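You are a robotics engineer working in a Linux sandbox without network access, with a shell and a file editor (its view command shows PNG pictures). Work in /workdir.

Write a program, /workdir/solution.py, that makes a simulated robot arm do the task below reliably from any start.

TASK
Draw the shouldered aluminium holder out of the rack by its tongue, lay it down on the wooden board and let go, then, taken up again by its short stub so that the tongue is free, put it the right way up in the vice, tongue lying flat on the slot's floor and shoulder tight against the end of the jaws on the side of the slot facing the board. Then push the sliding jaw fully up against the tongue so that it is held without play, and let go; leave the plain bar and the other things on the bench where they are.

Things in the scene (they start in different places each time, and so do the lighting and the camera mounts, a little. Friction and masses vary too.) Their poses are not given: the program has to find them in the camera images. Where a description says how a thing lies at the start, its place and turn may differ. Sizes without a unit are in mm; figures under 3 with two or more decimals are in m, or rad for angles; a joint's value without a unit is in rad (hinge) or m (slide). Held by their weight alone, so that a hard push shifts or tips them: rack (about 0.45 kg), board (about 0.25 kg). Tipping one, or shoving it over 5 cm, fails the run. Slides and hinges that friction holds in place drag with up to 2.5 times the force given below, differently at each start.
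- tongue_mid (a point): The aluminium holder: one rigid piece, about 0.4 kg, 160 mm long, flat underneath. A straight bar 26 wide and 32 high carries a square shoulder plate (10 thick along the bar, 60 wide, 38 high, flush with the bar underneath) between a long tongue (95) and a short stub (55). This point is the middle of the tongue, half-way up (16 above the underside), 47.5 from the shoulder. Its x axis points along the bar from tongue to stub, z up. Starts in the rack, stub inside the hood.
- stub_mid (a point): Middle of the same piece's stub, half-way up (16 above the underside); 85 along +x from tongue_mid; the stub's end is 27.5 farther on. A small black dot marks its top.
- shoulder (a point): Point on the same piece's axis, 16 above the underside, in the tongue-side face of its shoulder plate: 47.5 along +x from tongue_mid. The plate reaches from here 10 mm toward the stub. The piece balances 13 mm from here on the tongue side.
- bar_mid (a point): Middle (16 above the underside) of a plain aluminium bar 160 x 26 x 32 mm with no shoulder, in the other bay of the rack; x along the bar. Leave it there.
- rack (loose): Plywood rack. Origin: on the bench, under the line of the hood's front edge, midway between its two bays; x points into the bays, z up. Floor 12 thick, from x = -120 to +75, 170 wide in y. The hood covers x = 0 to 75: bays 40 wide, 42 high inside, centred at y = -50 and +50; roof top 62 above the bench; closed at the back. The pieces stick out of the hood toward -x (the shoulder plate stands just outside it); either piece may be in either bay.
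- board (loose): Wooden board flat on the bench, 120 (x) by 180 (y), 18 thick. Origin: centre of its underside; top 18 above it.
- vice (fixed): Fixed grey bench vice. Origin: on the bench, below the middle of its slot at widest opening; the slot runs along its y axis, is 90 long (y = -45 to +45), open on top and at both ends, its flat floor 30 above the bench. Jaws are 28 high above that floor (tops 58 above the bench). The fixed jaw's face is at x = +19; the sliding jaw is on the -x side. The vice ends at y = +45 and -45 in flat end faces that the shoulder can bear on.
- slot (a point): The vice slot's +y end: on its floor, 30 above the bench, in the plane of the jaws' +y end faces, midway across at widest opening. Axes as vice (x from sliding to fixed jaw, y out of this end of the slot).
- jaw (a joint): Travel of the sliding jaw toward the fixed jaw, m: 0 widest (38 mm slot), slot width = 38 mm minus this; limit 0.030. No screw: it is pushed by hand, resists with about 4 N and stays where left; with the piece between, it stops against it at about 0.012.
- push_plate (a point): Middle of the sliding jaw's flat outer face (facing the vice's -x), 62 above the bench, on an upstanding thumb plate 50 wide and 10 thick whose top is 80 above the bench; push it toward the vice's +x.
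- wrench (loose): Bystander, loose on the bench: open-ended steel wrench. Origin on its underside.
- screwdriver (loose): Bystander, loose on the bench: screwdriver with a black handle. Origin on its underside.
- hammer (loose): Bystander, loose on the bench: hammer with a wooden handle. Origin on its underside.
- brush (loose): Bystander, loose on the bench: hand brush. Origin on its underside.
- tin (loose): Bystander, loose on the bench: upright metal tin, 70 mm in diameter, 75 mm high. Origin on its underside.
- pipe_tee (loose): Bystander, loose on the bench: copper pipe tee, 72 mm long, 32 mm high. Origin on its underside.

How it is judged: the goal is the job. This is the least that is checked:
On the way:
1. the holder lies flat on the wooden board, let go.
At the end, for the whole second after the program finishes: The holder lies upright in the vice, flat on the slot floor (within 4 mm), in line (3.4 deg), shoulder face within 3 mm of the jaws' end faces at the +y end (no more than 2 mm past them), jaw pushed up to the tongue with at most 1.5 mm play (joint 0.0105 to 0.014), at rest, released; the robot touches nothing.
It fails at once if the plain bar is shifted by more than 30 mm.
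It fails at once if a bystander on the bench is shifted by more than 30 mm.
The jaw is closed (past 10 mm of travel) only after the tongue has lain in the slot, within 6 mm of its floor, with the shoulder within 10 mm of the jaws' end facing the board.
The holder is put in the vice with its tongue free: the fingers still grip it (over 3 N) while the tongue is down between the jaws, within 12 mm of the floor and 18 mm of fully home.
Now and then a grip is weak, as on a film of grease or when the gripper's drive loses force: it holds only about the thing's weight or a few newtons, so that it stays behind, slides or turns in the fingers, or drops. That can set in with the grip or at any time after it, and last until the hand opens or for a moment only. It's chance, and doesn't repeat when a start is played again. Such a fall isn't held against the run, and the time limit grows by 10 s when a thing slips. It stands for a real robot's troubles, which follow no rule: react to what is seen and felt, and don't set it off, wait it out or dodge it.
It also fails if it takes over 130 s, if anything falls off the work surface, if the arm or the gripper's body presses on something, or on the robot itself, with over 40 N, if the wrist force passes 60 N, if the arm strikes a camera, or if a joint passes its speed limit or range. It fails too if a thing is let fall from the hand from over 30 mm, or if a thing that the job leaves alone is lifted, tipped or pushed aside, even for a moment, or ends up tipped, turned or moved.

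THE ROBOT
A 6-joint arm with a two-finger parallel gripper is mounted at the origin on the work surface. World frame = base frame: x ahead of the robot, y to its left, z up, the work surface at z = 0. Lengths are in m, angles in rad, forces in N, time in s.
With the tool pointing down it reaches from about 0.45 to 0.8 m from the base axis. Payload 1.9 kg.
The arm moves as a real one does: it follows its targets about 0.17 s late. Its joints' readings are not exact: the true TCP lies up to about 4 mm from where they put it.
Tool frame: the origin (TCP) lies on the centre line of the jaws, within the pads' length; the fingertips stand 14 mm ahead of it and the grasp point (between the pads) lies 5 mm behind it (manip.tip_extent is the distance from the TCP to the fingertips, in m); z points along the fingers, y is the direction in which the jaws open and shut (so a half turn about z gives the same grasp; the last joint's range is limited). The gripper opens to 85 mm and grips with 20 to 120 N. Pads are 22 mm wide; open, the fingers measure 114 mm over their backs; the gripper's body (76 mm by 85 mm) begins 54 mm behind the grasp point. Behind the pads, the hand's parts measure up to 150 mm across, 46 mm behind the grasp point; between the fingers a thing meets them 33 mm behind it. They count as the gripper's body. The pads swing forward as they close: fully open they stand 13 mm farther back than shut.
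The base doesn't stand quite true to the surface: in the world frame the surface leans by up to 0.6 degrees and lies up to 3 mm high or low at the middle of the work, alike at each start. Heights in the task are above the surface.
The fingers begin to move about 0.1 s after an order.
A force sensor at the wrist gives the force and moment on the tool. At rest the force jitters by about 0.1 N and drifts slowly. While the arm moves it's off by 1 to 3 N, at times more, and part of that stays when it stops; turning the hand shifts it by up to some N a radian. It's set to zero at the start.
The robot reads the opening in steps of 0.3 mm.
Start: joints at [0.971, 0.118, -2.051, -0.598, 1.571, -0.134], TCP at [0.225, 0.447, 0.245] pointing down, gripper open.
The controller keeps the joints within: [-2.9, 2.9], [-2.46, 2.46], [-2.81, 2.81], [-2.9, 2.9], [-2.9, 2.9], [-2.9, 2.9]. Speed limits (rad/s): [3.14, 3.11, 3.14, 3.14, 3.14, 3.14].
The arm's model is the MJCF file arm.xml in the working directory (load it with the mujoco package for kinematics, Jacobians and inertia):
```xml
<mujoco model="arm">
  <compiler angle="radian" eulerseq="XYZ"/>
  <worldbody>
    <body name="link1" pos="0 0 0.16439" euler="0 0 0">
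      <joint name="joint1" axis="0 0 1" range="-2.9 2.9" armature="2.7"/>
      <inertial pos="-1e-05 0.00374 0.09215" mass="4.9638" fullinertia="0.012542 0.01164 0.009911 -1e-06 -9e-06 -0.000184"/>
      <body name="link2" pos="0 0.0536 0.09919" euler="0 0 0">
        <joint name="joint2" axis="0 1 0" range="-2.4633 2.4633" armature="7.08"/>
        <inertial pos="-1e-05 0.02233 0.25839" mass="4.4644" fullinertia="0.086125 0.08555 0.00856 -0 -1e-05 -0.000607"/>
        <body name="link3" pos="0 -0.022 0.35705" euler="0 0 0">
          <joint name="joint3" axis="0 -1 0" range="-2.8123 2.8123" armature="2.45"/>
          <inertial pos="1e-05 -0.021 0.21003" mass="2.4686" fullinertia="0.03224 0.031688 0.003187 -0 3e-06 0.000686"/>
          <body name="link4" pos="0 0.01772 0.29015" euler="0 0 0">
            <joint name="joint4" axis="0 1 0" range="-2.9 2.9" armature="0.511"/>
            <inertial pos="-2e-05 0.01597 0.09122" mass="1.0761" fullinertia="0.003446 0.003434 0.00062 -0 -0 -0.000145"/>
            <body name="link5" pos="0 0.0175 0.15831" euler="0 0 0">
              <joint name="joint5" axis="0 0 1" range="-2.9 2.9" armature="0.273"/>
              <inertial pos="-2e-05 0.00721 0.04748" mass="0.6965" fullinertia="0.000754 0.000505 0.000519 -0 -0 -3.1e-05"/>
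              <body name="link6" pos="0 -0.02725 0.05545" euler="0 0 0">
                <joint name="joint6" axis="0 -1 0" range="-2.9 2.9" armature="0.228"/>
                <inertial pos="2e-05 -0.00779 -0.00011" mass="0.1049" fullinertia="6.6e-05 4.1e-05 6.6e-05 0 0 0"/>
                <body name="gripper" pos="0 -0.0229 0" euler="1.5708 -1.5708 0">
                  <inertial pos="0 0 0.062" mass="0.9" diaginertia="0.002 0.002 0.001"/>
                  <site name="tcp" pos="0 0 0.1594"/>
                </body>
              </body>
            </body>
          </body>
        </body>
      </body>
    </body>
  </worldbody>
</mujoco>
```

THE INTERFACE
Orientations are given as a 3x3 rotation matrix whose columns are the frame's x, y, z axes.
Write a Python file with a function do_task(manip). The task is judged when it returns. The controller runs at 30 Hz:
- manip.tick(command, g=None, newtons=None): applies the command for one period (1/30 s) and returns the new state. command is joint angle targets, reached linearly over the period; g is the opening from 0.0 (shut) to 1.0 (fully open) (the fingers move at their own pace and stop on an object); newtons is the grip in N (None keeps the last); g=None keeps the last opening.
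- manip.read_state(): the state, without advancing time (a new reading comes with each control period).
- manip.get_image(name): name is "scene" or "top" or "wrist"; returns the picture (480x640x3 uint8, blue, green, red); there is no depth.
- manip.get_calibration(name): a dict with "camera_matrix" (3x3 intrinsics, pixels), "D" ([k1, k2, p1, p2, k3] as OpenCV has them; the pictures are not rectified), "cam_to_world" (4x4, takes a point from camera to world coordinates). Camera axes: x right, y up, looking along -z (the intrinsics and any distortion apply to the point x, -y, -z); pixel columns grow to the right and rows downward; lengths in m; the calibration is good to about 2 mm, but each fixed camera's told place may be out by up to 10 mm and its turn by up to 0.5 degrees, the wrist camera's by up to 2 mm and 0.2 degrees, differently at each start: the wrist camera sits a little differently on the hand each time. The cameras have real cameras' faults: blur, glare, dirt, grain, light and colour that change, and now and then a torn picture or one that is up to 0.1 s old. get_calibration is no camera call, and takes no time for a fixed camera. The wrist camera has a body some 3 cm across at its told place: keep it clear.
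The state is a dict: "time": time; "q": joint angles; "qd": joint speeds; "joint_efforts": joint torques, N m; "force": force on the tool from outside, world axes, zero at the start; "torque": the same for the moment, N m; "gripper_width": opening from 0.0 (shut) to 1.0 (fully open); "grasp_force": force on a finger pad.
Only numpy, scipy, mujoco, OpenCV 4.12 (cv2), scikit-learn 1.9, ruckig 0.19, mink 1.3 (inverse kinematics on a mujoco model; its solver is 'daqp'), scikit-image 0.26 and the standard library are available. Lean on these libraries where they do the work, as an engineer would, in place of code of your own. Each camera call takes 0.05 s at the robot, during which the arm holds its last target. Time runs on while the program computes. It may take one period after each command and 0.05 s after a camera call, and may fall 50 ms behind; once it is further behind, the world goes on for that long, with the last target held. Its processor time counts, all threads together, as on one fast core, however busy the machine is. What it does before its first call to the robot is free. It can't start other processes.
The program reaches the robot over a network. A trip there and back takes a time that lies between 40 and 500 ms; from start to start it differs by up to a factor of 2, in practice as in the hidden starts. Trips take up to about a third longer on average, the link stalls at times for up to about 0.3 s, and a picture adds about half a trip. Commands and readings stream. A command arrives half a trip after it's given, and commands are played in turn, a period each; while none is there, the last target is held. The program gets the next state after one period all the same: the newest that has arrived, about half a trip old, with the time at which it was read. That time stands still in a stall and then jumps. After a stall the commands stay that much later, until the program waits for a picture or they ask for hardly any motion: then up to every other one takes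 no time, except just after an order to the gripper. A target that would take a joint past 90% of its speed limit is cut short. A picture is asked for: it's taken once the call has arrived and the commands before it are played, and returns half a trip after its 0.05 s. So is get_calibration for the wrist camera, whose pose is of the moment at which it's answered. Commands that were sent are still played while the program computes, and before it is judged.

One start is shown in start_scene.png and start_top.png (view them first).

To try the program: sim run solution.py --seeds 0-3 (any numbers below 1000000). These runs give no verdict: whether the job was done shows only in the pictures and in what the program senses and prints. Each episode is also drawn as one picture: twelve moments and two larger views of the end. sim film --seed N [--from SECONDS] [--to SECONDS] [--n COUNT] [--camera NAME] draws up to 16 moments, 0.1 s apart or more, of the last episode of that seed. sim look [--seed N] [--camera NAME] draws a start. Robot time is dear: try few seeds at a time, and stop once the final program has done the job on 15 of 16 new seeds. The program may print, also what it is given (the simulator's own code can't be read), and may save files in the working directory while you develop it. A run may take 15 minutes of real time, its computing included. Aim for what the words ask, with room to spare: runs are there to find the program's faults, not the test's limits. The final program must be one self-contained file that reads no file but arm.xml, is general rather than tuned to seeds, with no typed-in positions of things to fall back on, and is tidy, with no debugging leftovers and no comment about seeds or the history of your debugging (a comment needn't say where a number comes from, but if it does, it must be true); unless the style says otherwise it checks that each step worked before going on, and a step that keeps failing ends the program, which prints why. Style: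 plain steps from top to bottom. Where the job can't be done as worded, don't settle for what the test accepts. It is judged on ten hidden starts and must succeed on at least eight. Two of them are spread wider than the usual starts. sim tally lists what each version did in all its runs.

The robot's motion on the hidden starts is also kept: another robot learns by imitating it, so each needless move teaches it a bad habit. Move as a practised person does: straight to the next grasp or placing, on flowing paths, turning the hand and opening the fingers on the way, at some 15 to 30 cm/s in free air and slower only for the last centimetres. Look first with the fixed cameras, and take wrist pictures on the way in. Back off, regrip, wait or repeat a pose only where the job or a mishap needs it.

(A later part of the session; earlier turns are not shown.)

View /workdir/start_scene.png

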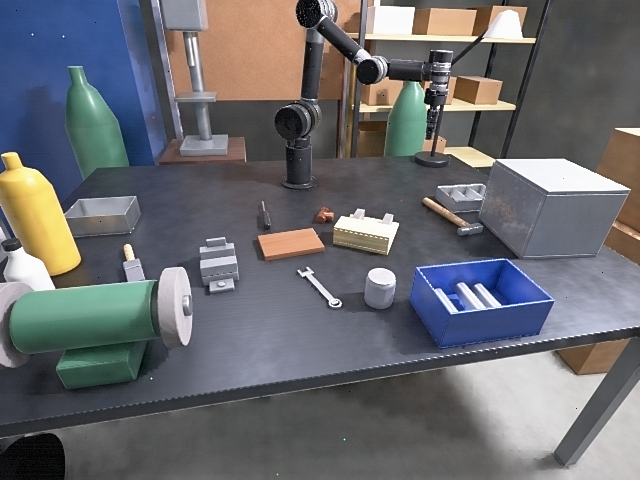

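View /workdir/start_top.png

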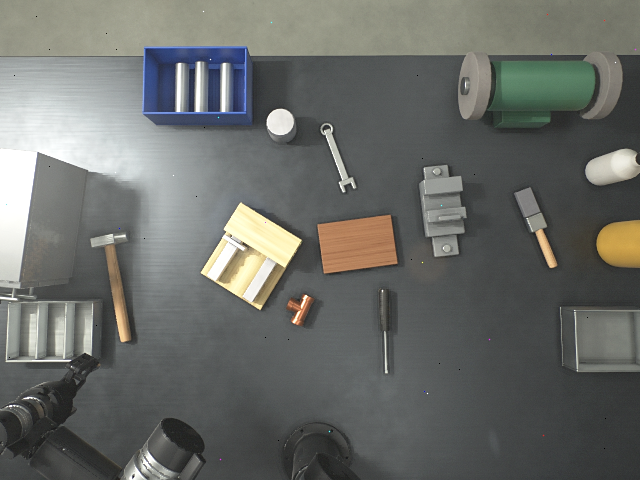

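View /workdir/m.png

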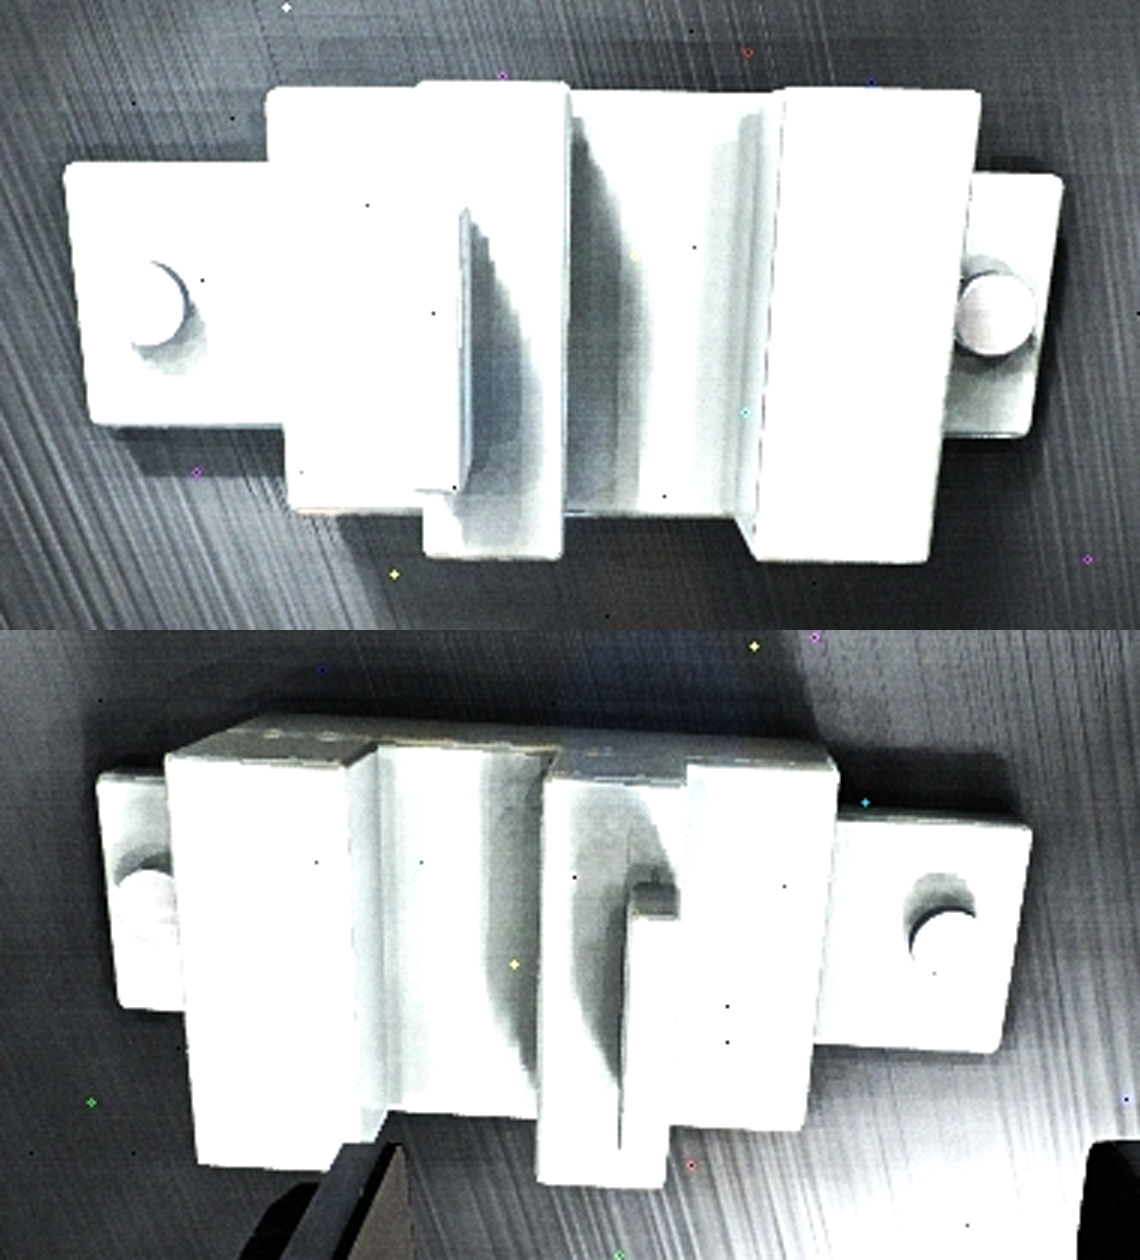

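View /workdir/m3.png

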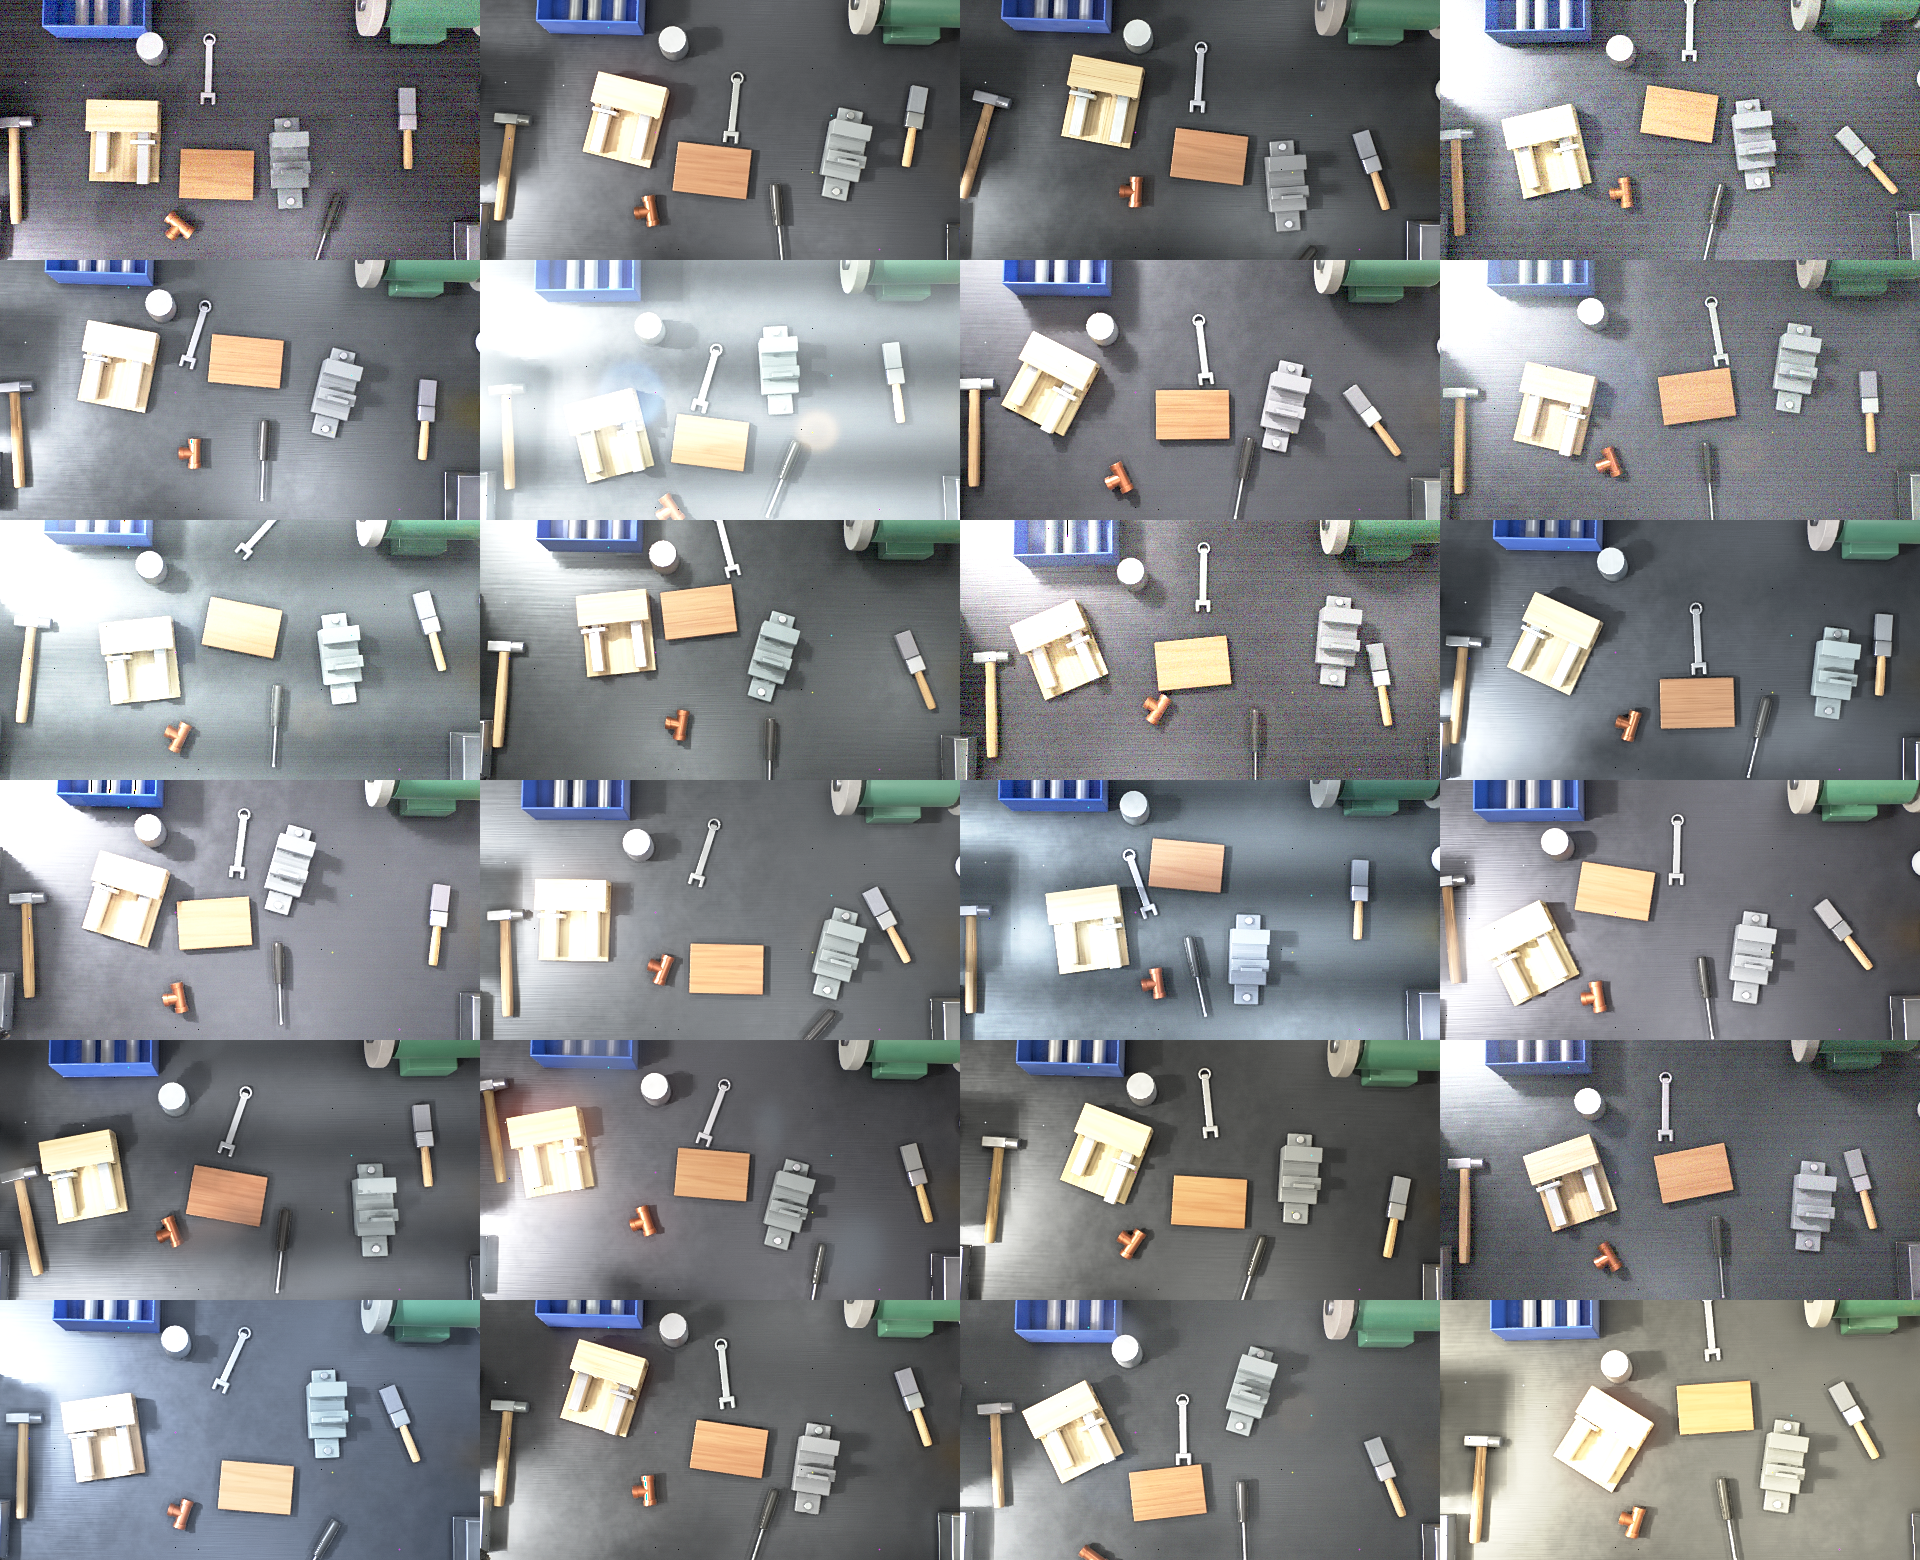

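```bash
cd /workdir; cat > t3.py <<'E'
import pickle,cv2,numpy as np
from scipy.optimize import least_squares
np.set_printoptions(precision=1,suppress=True)
D=pickle.load(open('data/p2.pkl','rb'))
names='x y z yaw fx0 fx1 fy fz bx0 bx1 sx0 px1 b0 b1 bz'.split()
x0=[540,-370,0,-15,-115,80,30,8,-75,55,-44,-34,-100,66,16]
def pts(p):
    x,y,z,yaw,fx0,fx1,fy,fz,bx0,bx1,sx0,px1,b0,b1,bz=p
    return [(5,(65,163),(fx0,fy,fz)),(5,(91,423),(fx0,-fy,fz)),(5,(1063,175),(fx1,fy,fz)),(5,(1028,436),(fx1,-fy,fz)),(5,(266,88),(bx0,45,30)),(5,(290,513),(bx0,-45,30)),
    (5,(418,81),(sx0,45,58)),(5,(424,557),(sx0,-45,58)),(5,(569,82),(-19,45,58)),(5,(562,558),(-19,-45,58)),(5,(785,88),(19,45,58)),(5,(756,560),(19,-45,58)),(5,(981,90),(bx1,45,58)),(5,(928,563),(bx1,-45,58)),(5,(459,491),(px1,-25,80)),(5,(148,304),(b0,0,bz)),(5,(996,314),(b1,0,bz)),
    (7,(97,773),(fx1,-fy,fz)),(7,(119,1007),(fx1,fy,fz)),(7,(1032,826),(fx0,-fy,fz)),(7,(996,1052),(fx0,fy,fz)),(7,(839,770),(bx0,-45,30)),(7,(803,1131),(bx0,45,30)),(7,(166,756),(bx1,-45,58)),(7,(198,1164),(bx1,45,58)),(7,(346,766),(19,-45,58)),(7,(545,781),(-19,-45,58)),(7,(538,1183),(-19,45,58)),(7,(665,1188),(sx0,45,58)),(7,(687,787),(sx0,-45,58)),(7,(628,915),(px1,-25,80)),(7,(679,917),(px1-10,-25,80)),(7,(946,944),(b0,0,bz)),(7,(149,903),(b1,0,bz)),(7,(260,715),(bx1,-45,0))]
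def res(p):
    r=[]
    for k,uv,P in pts(p[:15]):
        uv=(np.array(uv)+.5)/3-.5+((130,70) if k==5 else (90,150-210))
        c=D['shots'][k][1];q=p[:4] if k==5 else p[15:]
        a=np.radians(q[3]);R=np.array([[np.cos(a),-np.sin(a),0],[np.sin(a),np.cos(a),0],[0,0,1]])
        W=(R@P+q[:3])/1000;C=np.linalg.inv(c['cam_to_world'])@np.r_[W,1];C=C[:3]*[1,-1,-1]
        r+=list(cv2.projectPoints(C[None],np.zeros(3),np.zeros(3),c['camera_matrix'],c['D'])[0].ravel()-uv)
    return r
s=least_squares(res,x0+x0[:4]);print(dict(zip(names,s.x.round(1).tolist())),s.x[15:],s.fun)
E
python t3.py
```

```text
{'x': 553.8, 'y': -379.9, 'z': -0.9, 'yaw': -16.3, 'fx0': -131.3, 'fx1': 92.2, 'fy': 29.9, 'fz': 9.9, 'bx0': -80.5, 'bx1': 54.9, 'sx0': -47.0, 'px1': -37.4, 'b0': -113.2, 'b1': 79.3, 'bz': 15.3} [ 557.  -373.8   -2.5  -16.4] [-0.3 -0.3  0.5  0.2  0.6  0.1  0.2 -0.2 -0.3 -0.1 -0.2 -0.3 -1.2  0.5
  0.2 -0.3  0.5  0.7  0.3 -0.  -0.8 -0.1 -1.7  0.1  0.4  0.5 -0.2 -0.2
  1.1  0.7  0.2 -1.   1.  -0.7  0.2  0.6  0.6 -0.1 -0.  -0.3  0.2  0.1
 -0.2 -1.  -0.4  1.  -0.8  0.4 -0.1  0.1  0.4  0.3 -0.9 -1.3 -1.2 -0.1
 -0.9  0.4 -0.3 -0.7 -0.1  0.1  1.2  0.4  0.1  0.7  1.1  0.3  1.3 -0.6]
```

```bash
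cd /workdir; cat > vis.py <<'E'
import itertools

import cv2
import mink
import mujoco
import numpy as np
from scipy.ndimage import maximum_filter1d, uniform_filter1d
from scipy.spatial.transform import Rotation

cv2.setNumThreads(1)

MM = 1e-3
DEG = np.pi / 180
UP = np.array([0.0, 0.0, 1.0])


class Failure(Exception):
    """A step did not work; the message says why."""


# ---------------------------------------------------------------- frames

def frame(x=0.0, y=0.0, z=0.0, yaw=0.0, pitch=0.0):
    pose = np.eye(4)
    pose[:3, :3] = Rotation.from_euler("ZY", [yaw, pitch]).as_matrix()
    pose[:3, 3] = x, y, z
    return pose


def coords(pose):
    """The inverse of frame(): x, y, z, yaw, pitch."""
    return np.r_[pose[:3, 3], np.arctan2(pose[1, 0], pose[0, 0]), -np.arcsin(pose[2, 0])]


def apply(pose, points):
    return points @ pose[:3, :3].T + pose[:3, 3]


def shifted(pose, offset):
    """The pose moved by an offset in world axes."""
    return frame(*offset) @ pose


def between(a, b):
    """Pose b as seen from pose a."""
    return np.linalg.inv(a) @ b


# ---------------------------------------------------------------- shapes

class Shape:
    """A union of boxes (x0, x1, y0, y1, z0, z1 in mm), with points along its edges."""

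    def __init__(self, *boxes, spacing=4 * MM):
        self.boxes = np.array(boxes, float).reshape(-1, 3, 2) * MM
        points, tangents = [], []
        for box, axis in itertools.product(self.boxes, range(3)):
            u, v = (axis + 1) % 3, (axis + 2) % 3
            count = max(1, round(np.ptp(box[axis]) / spacing))
            for ends in itertools.product(box[u], box[v]):
                line = np.empty((count, 3))
                line[:, axis] = box[axis, 0] + np.ptp(box[axis]) * (np.arange(count) + 0.5) / count
                line[:, [u, v]] = ends
                # At a real edge, one or three of the four quadrants round it are solid.
                solid = sum(self.contains(line + 0.2 * MM * (a * np.eye(3)[u] + b * np.eye(3)[v]))
                            for a in (-1, 1) for b in (-1, 1))
                points += list(line[solid % 2 == 1])
                tangents += [np.eye(3)[axis]] * int(np.sum(solid % 2 == 1))
        self.points, self.tangents = np.array(points), np.array(tangents)

    def contains(self, points):
        p = points[:, None]
        return ((p > self.boxes[..., 0]) & (p < self.boxes[..., 1])).all(2).any(1)

    def hides(self, eye, points, beyond=False):
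        """Which sight lines from the eye meet the shape before (or also beyond) the points."""
        rays = (points - eye)[:, None] + 1e-12
        low = (self.boxes[..., 0] + 0.1 * MM - eye) / rays
        high = (self.boxes[..., 1] - 0.1 * MM - eye) / rays
        enter, leave = np.minimum(low, high).max(2), np.maximum(low, high).min(2)
        return ((enter < leave) & (leave > 0) & ((enter < 1) | beyond)).any(1)


# The holder's origin is on its underside, in the tongue-side face of the shoulder.
HOLDER = Shape((-95, 65, -13, 13, 0, 32), (0, 10, -30, 30, 0, 38), spacing=2.5 * MM)
BAR = Shape((-80, 80, -13, 13, 0, 32))
RACK = Shape((-120, 75, -85, 85, 0, 12), (0, 75, -85, 85, 54, 62), (0, 75, -85, -70, 12, 54),
             (0, 75, -30, 30, 12, 54), (0, 75, 70, 85, 12, 54), (67, 75, -85, 85, 12, 54))
BOARD = Shape((-60, 60, -90, 90, 0, 18))
VICE_FIXED = [(-131, 92, -30, 30, 0, 10), (-80, 55, -45, 45, 0, 30), (19, 55, -45, 45, 30, 58)]
VICE_JAW = [(-47, -19, -45, 45, 30, 58), (-47, -37, -25, 25, 58, 80)]
VICE = Shape(*VICE_FIXED, *VICE_JAW, spacing=3 * MM)


def hand_outline(width):
    """What the hand covers in the wrist picture, in the hand's frame."""
    half = width / 2 / MM
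    back = 13 * (width / (85 * MM)) ** 3
    return Shape((-13, 13, half - 1, half + 16, back - 16, 60), (-13, 13, -half - 16, 1 - half, back - 16, 60),
                 (-20, 20, -80, 80, back + 20, 80), spacing=1.0)


# ---------------------------------------------------------------- vision

def squash(gradient):
    """Edge strength on a scale from 0 to 1, so that no single bright edge dominates."""
    gradient = np.maximum(gradient, 0)
    return gradient / (gradient + 8.0)


class Picture:
    """An undistorted picture with its camera's pose, in which shapes are found by their edges."""

    def __init__(self, image, calibration, cam_to_world, covers=()):
        self.matrix = calibration["camera_matrix"]
        self.camera = cam_to_world @ np.diag([1.0, -1.0, -1.0, 1.0])
        self.covers = list(covers)
        image = cv2.undistort(cv2.medianBlur(image, 3), self.matrix, calibration["D"])
        self.image = cv2.GaussianBlur(image.astype(np.float32), (0, 0), 0.9)
        self.slopes = [cv2.Sobel(self.image, -1, *d, scale=1 / 8) for d in ((1, 0), (0, 1))]

    def project(self, points):
        p = apply(np.linalg.inv(self.camera), points) @ self.matrix.T
        return p[:, :2] / p[:, 2:]

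    def edges(self, shape, pose, covers):
        """The visible edge points: their place on the shape, pixel, normal, and whether they
        lie on the outline (then the normal points outward)."""
        world = apply(pose, shape.points)
        pixels = self.project(world)
        eye = self.camera[:3, 3]
        seen = ((pixels > 6) & (pixels < np.array(self.image.shape[1::-1]) - 6)).all(1)
        for other, place in [(shape, pose), *covers, *self.covers]:
            inverse = np.linalg.inv(place)
            seen &= ~other.hides(apply(inverse, eye), apply(inverse, world))
        points, tangents, pixels = shape.points[seen], shape.tangents[seen], pixels[seen]
        own_eye = apply(np.linalg.inv(pose), eye)
        across = np.cross(tangents, points - own_eye)
        facing = np.linalg.norm(across, axis=1) / np.linalg.norm(points - own_eye, axis=1)
        across *= 0.6 * MM / np.linalg.norm(across, axis=1, keepdims=True)
        ahead, behind = (shape.hides(own_eye, points + s * across, beyond=True) for s in (1, -1))
        across[ahead] *= -1
        along = self.project(apply(pose, points + MM * tangents)) - pixels
        normals = along[:, ::-1] * [1, -1] / np.linalg.norm(along, axis=1, keepdims=True)
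        normals *= np.sign(np.sum(normals * (self.project(apply(pose, points + across)) - pixels), 1))[:, None]
        keep = facing > 0.4
        return points[keep], pixels[keep], normals[keep], (ahead != behind)[keep]

    def profiles(self, pixels, normals, outline, reach):
        """Edge strength along each normal, from -reach to +reach pixels."""
        at = (pixels[:, None] + np.arange(-reach, reach + 1)[:, None] * normals[:, None]).astype(np.float32)
        gx, gy = (cv2.remap(s, at, None, cv2.INTER_LINEAR) for s in self.slopes)
        nx, ny = normals[:, 0, None, None], normals[:, 1, None, None]
        across, along = gx * nx + gy * ny, gx * ny - gy * nx
        strength = np.sqrt(np.mean(across ** 2, 2)) - np.sqrt(np.mean(along ** 2, 2))
        # The things are mostly lighter than what lies behind them, unlike their shadows' edges.
        return strength * np.where(outline[:, None] & (across.mean(2) > 0), 0.4, 1.0)

    def fit(self, shape, pose, search, slack=None, covers=()):
        """Move the shape until its edges lie on the picture's. `search` and `slack` name the
        coordinates of frame() that may change, and by how much: the first are searched on a
        grid, the second only refined. Returns the pose and a score from 0 to 1."""
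        spans = {**search, **(slack or {})}
        names, limits = list(spans), np.array(list(spans.values()))
        change = np.zeros(len(names))

        def placed(values):
            return pose @ frame(**dict(zip(names, values)))

        for reach in (None, 4, 3, 2):
            points, pixels, normals, outline = self.edges(shape, placed(change), covers)
            if len(points) < 12:
                return pose, 0.0
            rates = np.stack([np.sum(normals * (self.project(apply(placed(change + step), points)) - pixels), 1)
                              for step in 1e-4 * np.eye(len(names))], 1) / 1e-4
            weights = np.where(outline, 1.0, 0.6)
            rows = np.arange(len(points))
            if reach is None:
                n = len(search)
                travel = np.abs(rates[:, :n]).max(0) * limits[:n]
                reach = int(np.abs(rates[:, :n] * limits[:n]).sum(1).max()) + 2
                table = maximum_filter1d(squash(self.profiles(pixels, normals, outline, reach)), 3)
                grid = np.array(list(itertools.product(
                    *(np.linspace(-limit, limit, 2 * int(t / 2 + 1) + 1) for limit, t in zip(limits, travel)))))
                columns = np.rint(grid @ rates[:, :n].T).astype(int) + reach
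                change[:n] = grid[np.argmax(table[rows, columns] @ weights)]
                continue
            table = self.profiles(pixels, normals, outline, reach + 1)
            peak = table[:, 1:-1].argmax(1) + 1
            before, top, after = (table[rows, peak + k] for k in (-1, 0, 1))
            offsets = peak - reach - 1 + 0.5 * (after - before) / np.maximum(2 * top - before - after, 1e-3)
            strength = squash(top) * ((top >= before) & (top >= after))
            step = np.zeros(len(names))
            for _ in range(5):
                near = 1 / (1 + (offsets - rates @ step) ** 2 / (0.4 * reach) ** 2)
                weighted = rates.T * (0.2 * weights * strength ** 2 * near ** 2)
                step = np.linalg.solve(weighted @ rates + np.diag(limits ** -2.0),
                                       weighted @ offsets - change / limits ** 2)
            change += step
        return placed(change), float(np.average(strength * near, weights=weights))

    def candidates(self, shape, base, corner, size, yaws, count):
        """The likeliest poses of a shape standing at height `base`, anywhere in a rectangle:
        its upper edges are matched against the picture as seen from straight above."""
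        cell, margin, bins = 3 * MM, 50, 12
        nx, ny = (np.array(size) / cell).astype(int)
        open_above = ~shape.hides(np.array([0, 0, 100.0]), shape.points + 0.2 * MM * UP)
        chosen = np.flatnonzero(open_above & (shape.tangents[:, 2] == 0) & (shape.points[:, 2] > 0))
        chosen = chosen[::len(chosen) // 70 + 1]
        points, tangents = shape.points[chosen], shape.tangents[chosen]
        layers = {}
        for height in set(points[:, 2]):
            plane = np.array([[0, cell, corner[0] - margin * cell], [cell, 0, corner[1] - margin * cell],
                              [0, 0, base + height], [0, 0, 1]])
            flat = cv2.warpPerspective(self.image, self.matrix @ np.linalg.inv(self.camera)[:3] @ plane,
                                       (ny + 2 * margin, nx + 2 * margin), borderMode=cv2.BORDER_REPLICATE,
                                       flags=cv2.INTER_LINEAR | cv2.WARP_INVERSE_MAP)
            gx, gy = (cv2.Sobel(flat, -1, *d, scale=1 / 8) for d in ((0, 1), (1, 0)))
            xx, xy, yy = (cv2.transform(a * b, np.full((1, 3), 1 / 3)) for a, b in ((gx, gx), (gx, gy), (gy, gy)))
            turns = np.arange(bins, dtype=np.float32) * np.pi / bins
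            slopes = [np.sqrt(np.abs(c * c * xx + 2 * c * s * xy + s * s * yy))
                      for c, s in zip(np.cos(turns), np.sin(turns))]
            layers[height] = [squash(slopes[k - bins // 2] - slopes[k]) for k in range(bins)]
        best, best_yaw = np.zeros((nx, ny), np.float32), np.zeros((nx, ny))
        for yaw in yaws:
            cells = np.rint(apply(frame(yaw=yaw), points)[:, :2] / cell).astype(int) + margin
            directions = np.rint((yaw + tangents[:, 1] * np.pi / 2) / np.pi * bins).astype(int) % bins
            total = np.zeros_like(best)
            for (i, j), k, height in zip(cells, directions, points[:, 2]):
                total += layers[height][k][i:i + nx, j:j + ny]
            best_yaw[total > best] = yaw
            best = np.maximum(best, total)
        poses = []
        for _ in range(count):
            i, j = np.unravel_index(best.argmax(), best.shape)
            poses.append(frame(corner[0] + i * cell, corner[1] + j * cell, base, best_yaw[i, j]))
            best[max(i - 4, 0):i + 5, max(j - 4, 0):j + 5] = 0
        return poses

    def find(self, shape, base, corner, size, yaws, count=4):
        """The best fit of a shape anywhere in a rectangle, and its score."""
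        return max((self.fit(shape, pose, dict(x=6 * MM, y=6 * MM, yaw=3 * DEG))
                    for pose in self.candidates(shape, base, corner, size, yaws, count)), key=lambda f: f[1])
E
cat > dbg.py <<'E'
import cv2,numpy as np
def draw(pic,items,scale=1,img=None):
    im=cv2.resize(np.clip((pic.image/255)**1.6*255,0,255).astype(np.uint8),None,fx=scale,fy=scale,interpolation=cv2.INTER_CUBIC) if img is None else img
    for it in items:
        sh,pose=it[:2]
        try:_,px,n,o=pic.edges(sh,pose,it[2] if len(it)>2 else ())
        except Exception as e: print(e);continue
        for p,k in zip(px,o): cv2.circle(im,tuple(np.rint(((p+.5)*scale-.5)*16).astype(int)),12,(0,0,255) if k else (0,170,0),-1,cv2.LINE_AA,4)
    return im
E
cat > t4.py <<'E'
from vis import *;from dbg import *;import pickle,time
np.set_printoptions(precision=3,suppress=True)
D=pickle.load(open('data/p2.pkl','rb'));c=D['top'][1]
out=[]
for i in list(range(1,7))+list(range(9,33)):
    t=time.process_time()
    p=Picture(cv2.imread(f'pics/look_{i}.png'),c,c['cam_to_world']);it=[];sc=[]
    for sh in (RACK,BOARD,VICE):
        fs=sorted([p.fit(sh,q,dict(x=6*MM,y=6*MM,yaw=3*DEG)) for q in p.candidates(sh,0,(.33,-.55),(.52,1.1),np.arange(-60,61,3)*DEG,4)],key=lambda f:-f[1])
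        it.append((sh,fs[0][0]));sc.append(np.r_[coords(fs[0][0])[[0,1,3]],fs[0][1],max([f[1] for f in fs if np.linalg.norm(f[0][:3,3]-fs[0][0][:3,3])>.01]+[0])])
    print(i,*sc,round(time.process_time()-t,2));out.append(draw(p,it)[100:340,120:500])
cv2.imwrite('m.png',np.vstack([np.hstack(out[i:i+5]) for i in range(0,30,5)]))
E
OMP_NUM_THREADS=1 OPENBLAS_NUM_THREADS=1 python t4.py
```

View /workdir/m.png

```text
1 [ 0.578  0.22  -0.122  0.551  0.316] [ 0.61  -0.042 -0.206  0.724  0.463] [ 0.557 -0.38  -0.298  0.498  0.261] 0.28
2 [ 0.505  0.328 -0.149  0.51   0.314] [0.569 0.035 0.023 0.56  0.365] [ 0.473 -0.172  0.193  0.41   0.213] 0.27
3 [ 0.634  0.349 -0.224  0.489  0.311] [ 0.452 -0.069 -0.159  0.526  0.353] [ 0.574 -0.39  -0.275  0.362  0.194] 0.27
4 [0.632 0.24  0.09  0.457 0.33 ] [ 0.531 -0.154 -0.153  0.571  0.432] [ 0.57  -0.361 -0.266  0.372  0.195] 0.28
5 [ 0.546  0.211 -0.303  0.422  0.314] [ 0.663 -0.039 -0.038  0.462  0.355] [ 0.545 -0.23  -0.28   0.424  0.21 ] 0.27
6 [0.685 0.245 0.061 0.504 0.401] [ 0.531 -0.039 -0.106  0.748  0.52 ] [ 0.644 -0.221 -0.155  0.446  0.27 ] 0.27
9 [ 0.563  0.216 -0.033  0.552  0.347] [ 0.461 -0.006 -0.04   0.664  0.38 ] [ 0.506 -0.181  0.027  0.431  0.191] 0.27
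10 [ 0.614  0.161 -0.25   0.632  0.32 ] [ 0.47  -0.043 -0.124  0.742  0.46 ] [ 0.526 -0.367 -0.223  0.497  0.224] 0.26
11 [ 0.658  0.169 -0.201  0.653  0.448] [ 0.503 -0.085 -0.127  0.599  0.493] [ 0.447 -0.268  0.061  0.366  0.163] 0.27
12 [0.54  0.26  0.212 0.51  0.342] [ 0.609 -0.062 -0.159  0.521  0.447] [ 0.554 -0.24   0.105  0.421  0.24 ] 0.26
13 [ 0.649  0.229 -0.202  0.457  0.316] [ 0.64  -0.077 -0.105  0.494  0.484] [ 0.581 -0.299 -0.272  0.343  0.166] 0.26
14 [0.482 0.207 0.218 0.291 0.277] [ 0.443 -0.036 -0.129  0.439  0.334] [ 0.639 -0.206  0.049  0.368  0.176] 0.26
15 [ 0.605  0.291 -0.48   0.661  0.317] [ 0.509 -0.044 -0.003  0.655  0.411] [ 0.548 -0.271 -0.226  0.48   0.197] 0.26
16 [ 0.545  0.234 -0.255  0.385  0.377] [ 0.553 -0.105  0.125  0.604  0.301] [ 0.642 -0.349 -0.171  0.36   0.127] 0.27
17 [0.566 0.179 0.095 0.496 0.337] [ 0.624 -0.069 -0.205  0.65   0.463] [ 0.565 -0.305  0.095  0.467  0.216] 0.27
18 [0.632 0.19  0.097 0.485 0.326] [ 0.664 -0.013  0.107  0.477  0.463] [ 0.574 -0.196 -0.296  0.443  0.278] 0.28
19 [0.591 0.285 0.396 0.416 0.39 ] [ 0.537 -0.045  0.092  0.642  0.426] [ 0.609 -0.401 -0.116  0.421  0.207] 0.27
20 [ 0.603  0.233 -0.432  0.571  0.338] [ 0.439 -0.103  0.006  0.624  0.378] [ 0.527 -0.438 -0.157  0.443  0.225] 0.27
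21 [ 0.619  0.21  -0.299  0.38   0.371] [0.538 0.001 0.058 0.593 0.426] [ 0.684 -0.189 -0.295  0.484  0.23 ] 0.26
22 [ 0.567  0.291 -0.049  0.362  0.342] [ 0.425 -0.076 -0.045  0.512  0.372] [ 0.479 -0.349 -0.279  0.365  0.172] 0.27
23 [0.543 0.208 0.113 0.496 0.306] [ 0.678 -0.031 -0.103  0.503  0.405] [ 0.465 -0.179 -0.049  0.378  0.212] 0.27
24 [0.486 0.313 0.454 0.508 0.404] [ 0.616  0.095 -0.162  0.765  0.492] [ 0.471 -0.237 -0.155  0.449  0.204] 0.27
25 [0.575 0.316 0.174 0.68  0.431] [ 0.506 -0.031 -0.18   0.738  0.449] [ 0.487 -0.386  0.028  0.485  0.183] 0.27
26 [ 0.619 -0.047 -0.094  0.342  0.337] [ 0.559 -0.042 -0.094  0.526  0.302] [ 0.502 -0.23  -0.279  0.347  0.228] 0.27
27 [ 0.628  0.156 -0.38   0.555  0.304] [ 0.49  -0.085 -0.067  0.644  0.355] [ 0.565 -0.304 -0.08   0.404  0.169] 0.28
28 [0.559 0.209 0.318 0.433 0.394] [ 0.562 -0.098  0.183  0.584  0.485] [ 0.498 -0.383 -0.1    0.372  0.212] 0.28
29 [0.575 0.269 0.131 0.413 0.366] [0.517 0.252 0.132 0.478 0.476] [ 0.628 -0.273  0.026  0.37   0.185] 0.27
30 [ 0.691  0.212 -0.316  0.495  0.353] [ 0.521 -0.083 -0.16   0.517  0.443] [ 0.493 -0.292 -0.17   0.374  0.207] 0.27
31 [0.584 0.25  0.424 0.403 0.313] [0.415 0.018 0.105 0.537 0.391] [ 0.681 -0.193 -0.306  0.428  0.266] 0.28
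32 [ 0.564  0.112 -0.559  0.566  0.371] [ 0.622 -0.15   0.058  0.74   0.504] [ 0.497 -0.314 -0.162  0.462  0.225] 0.28
```

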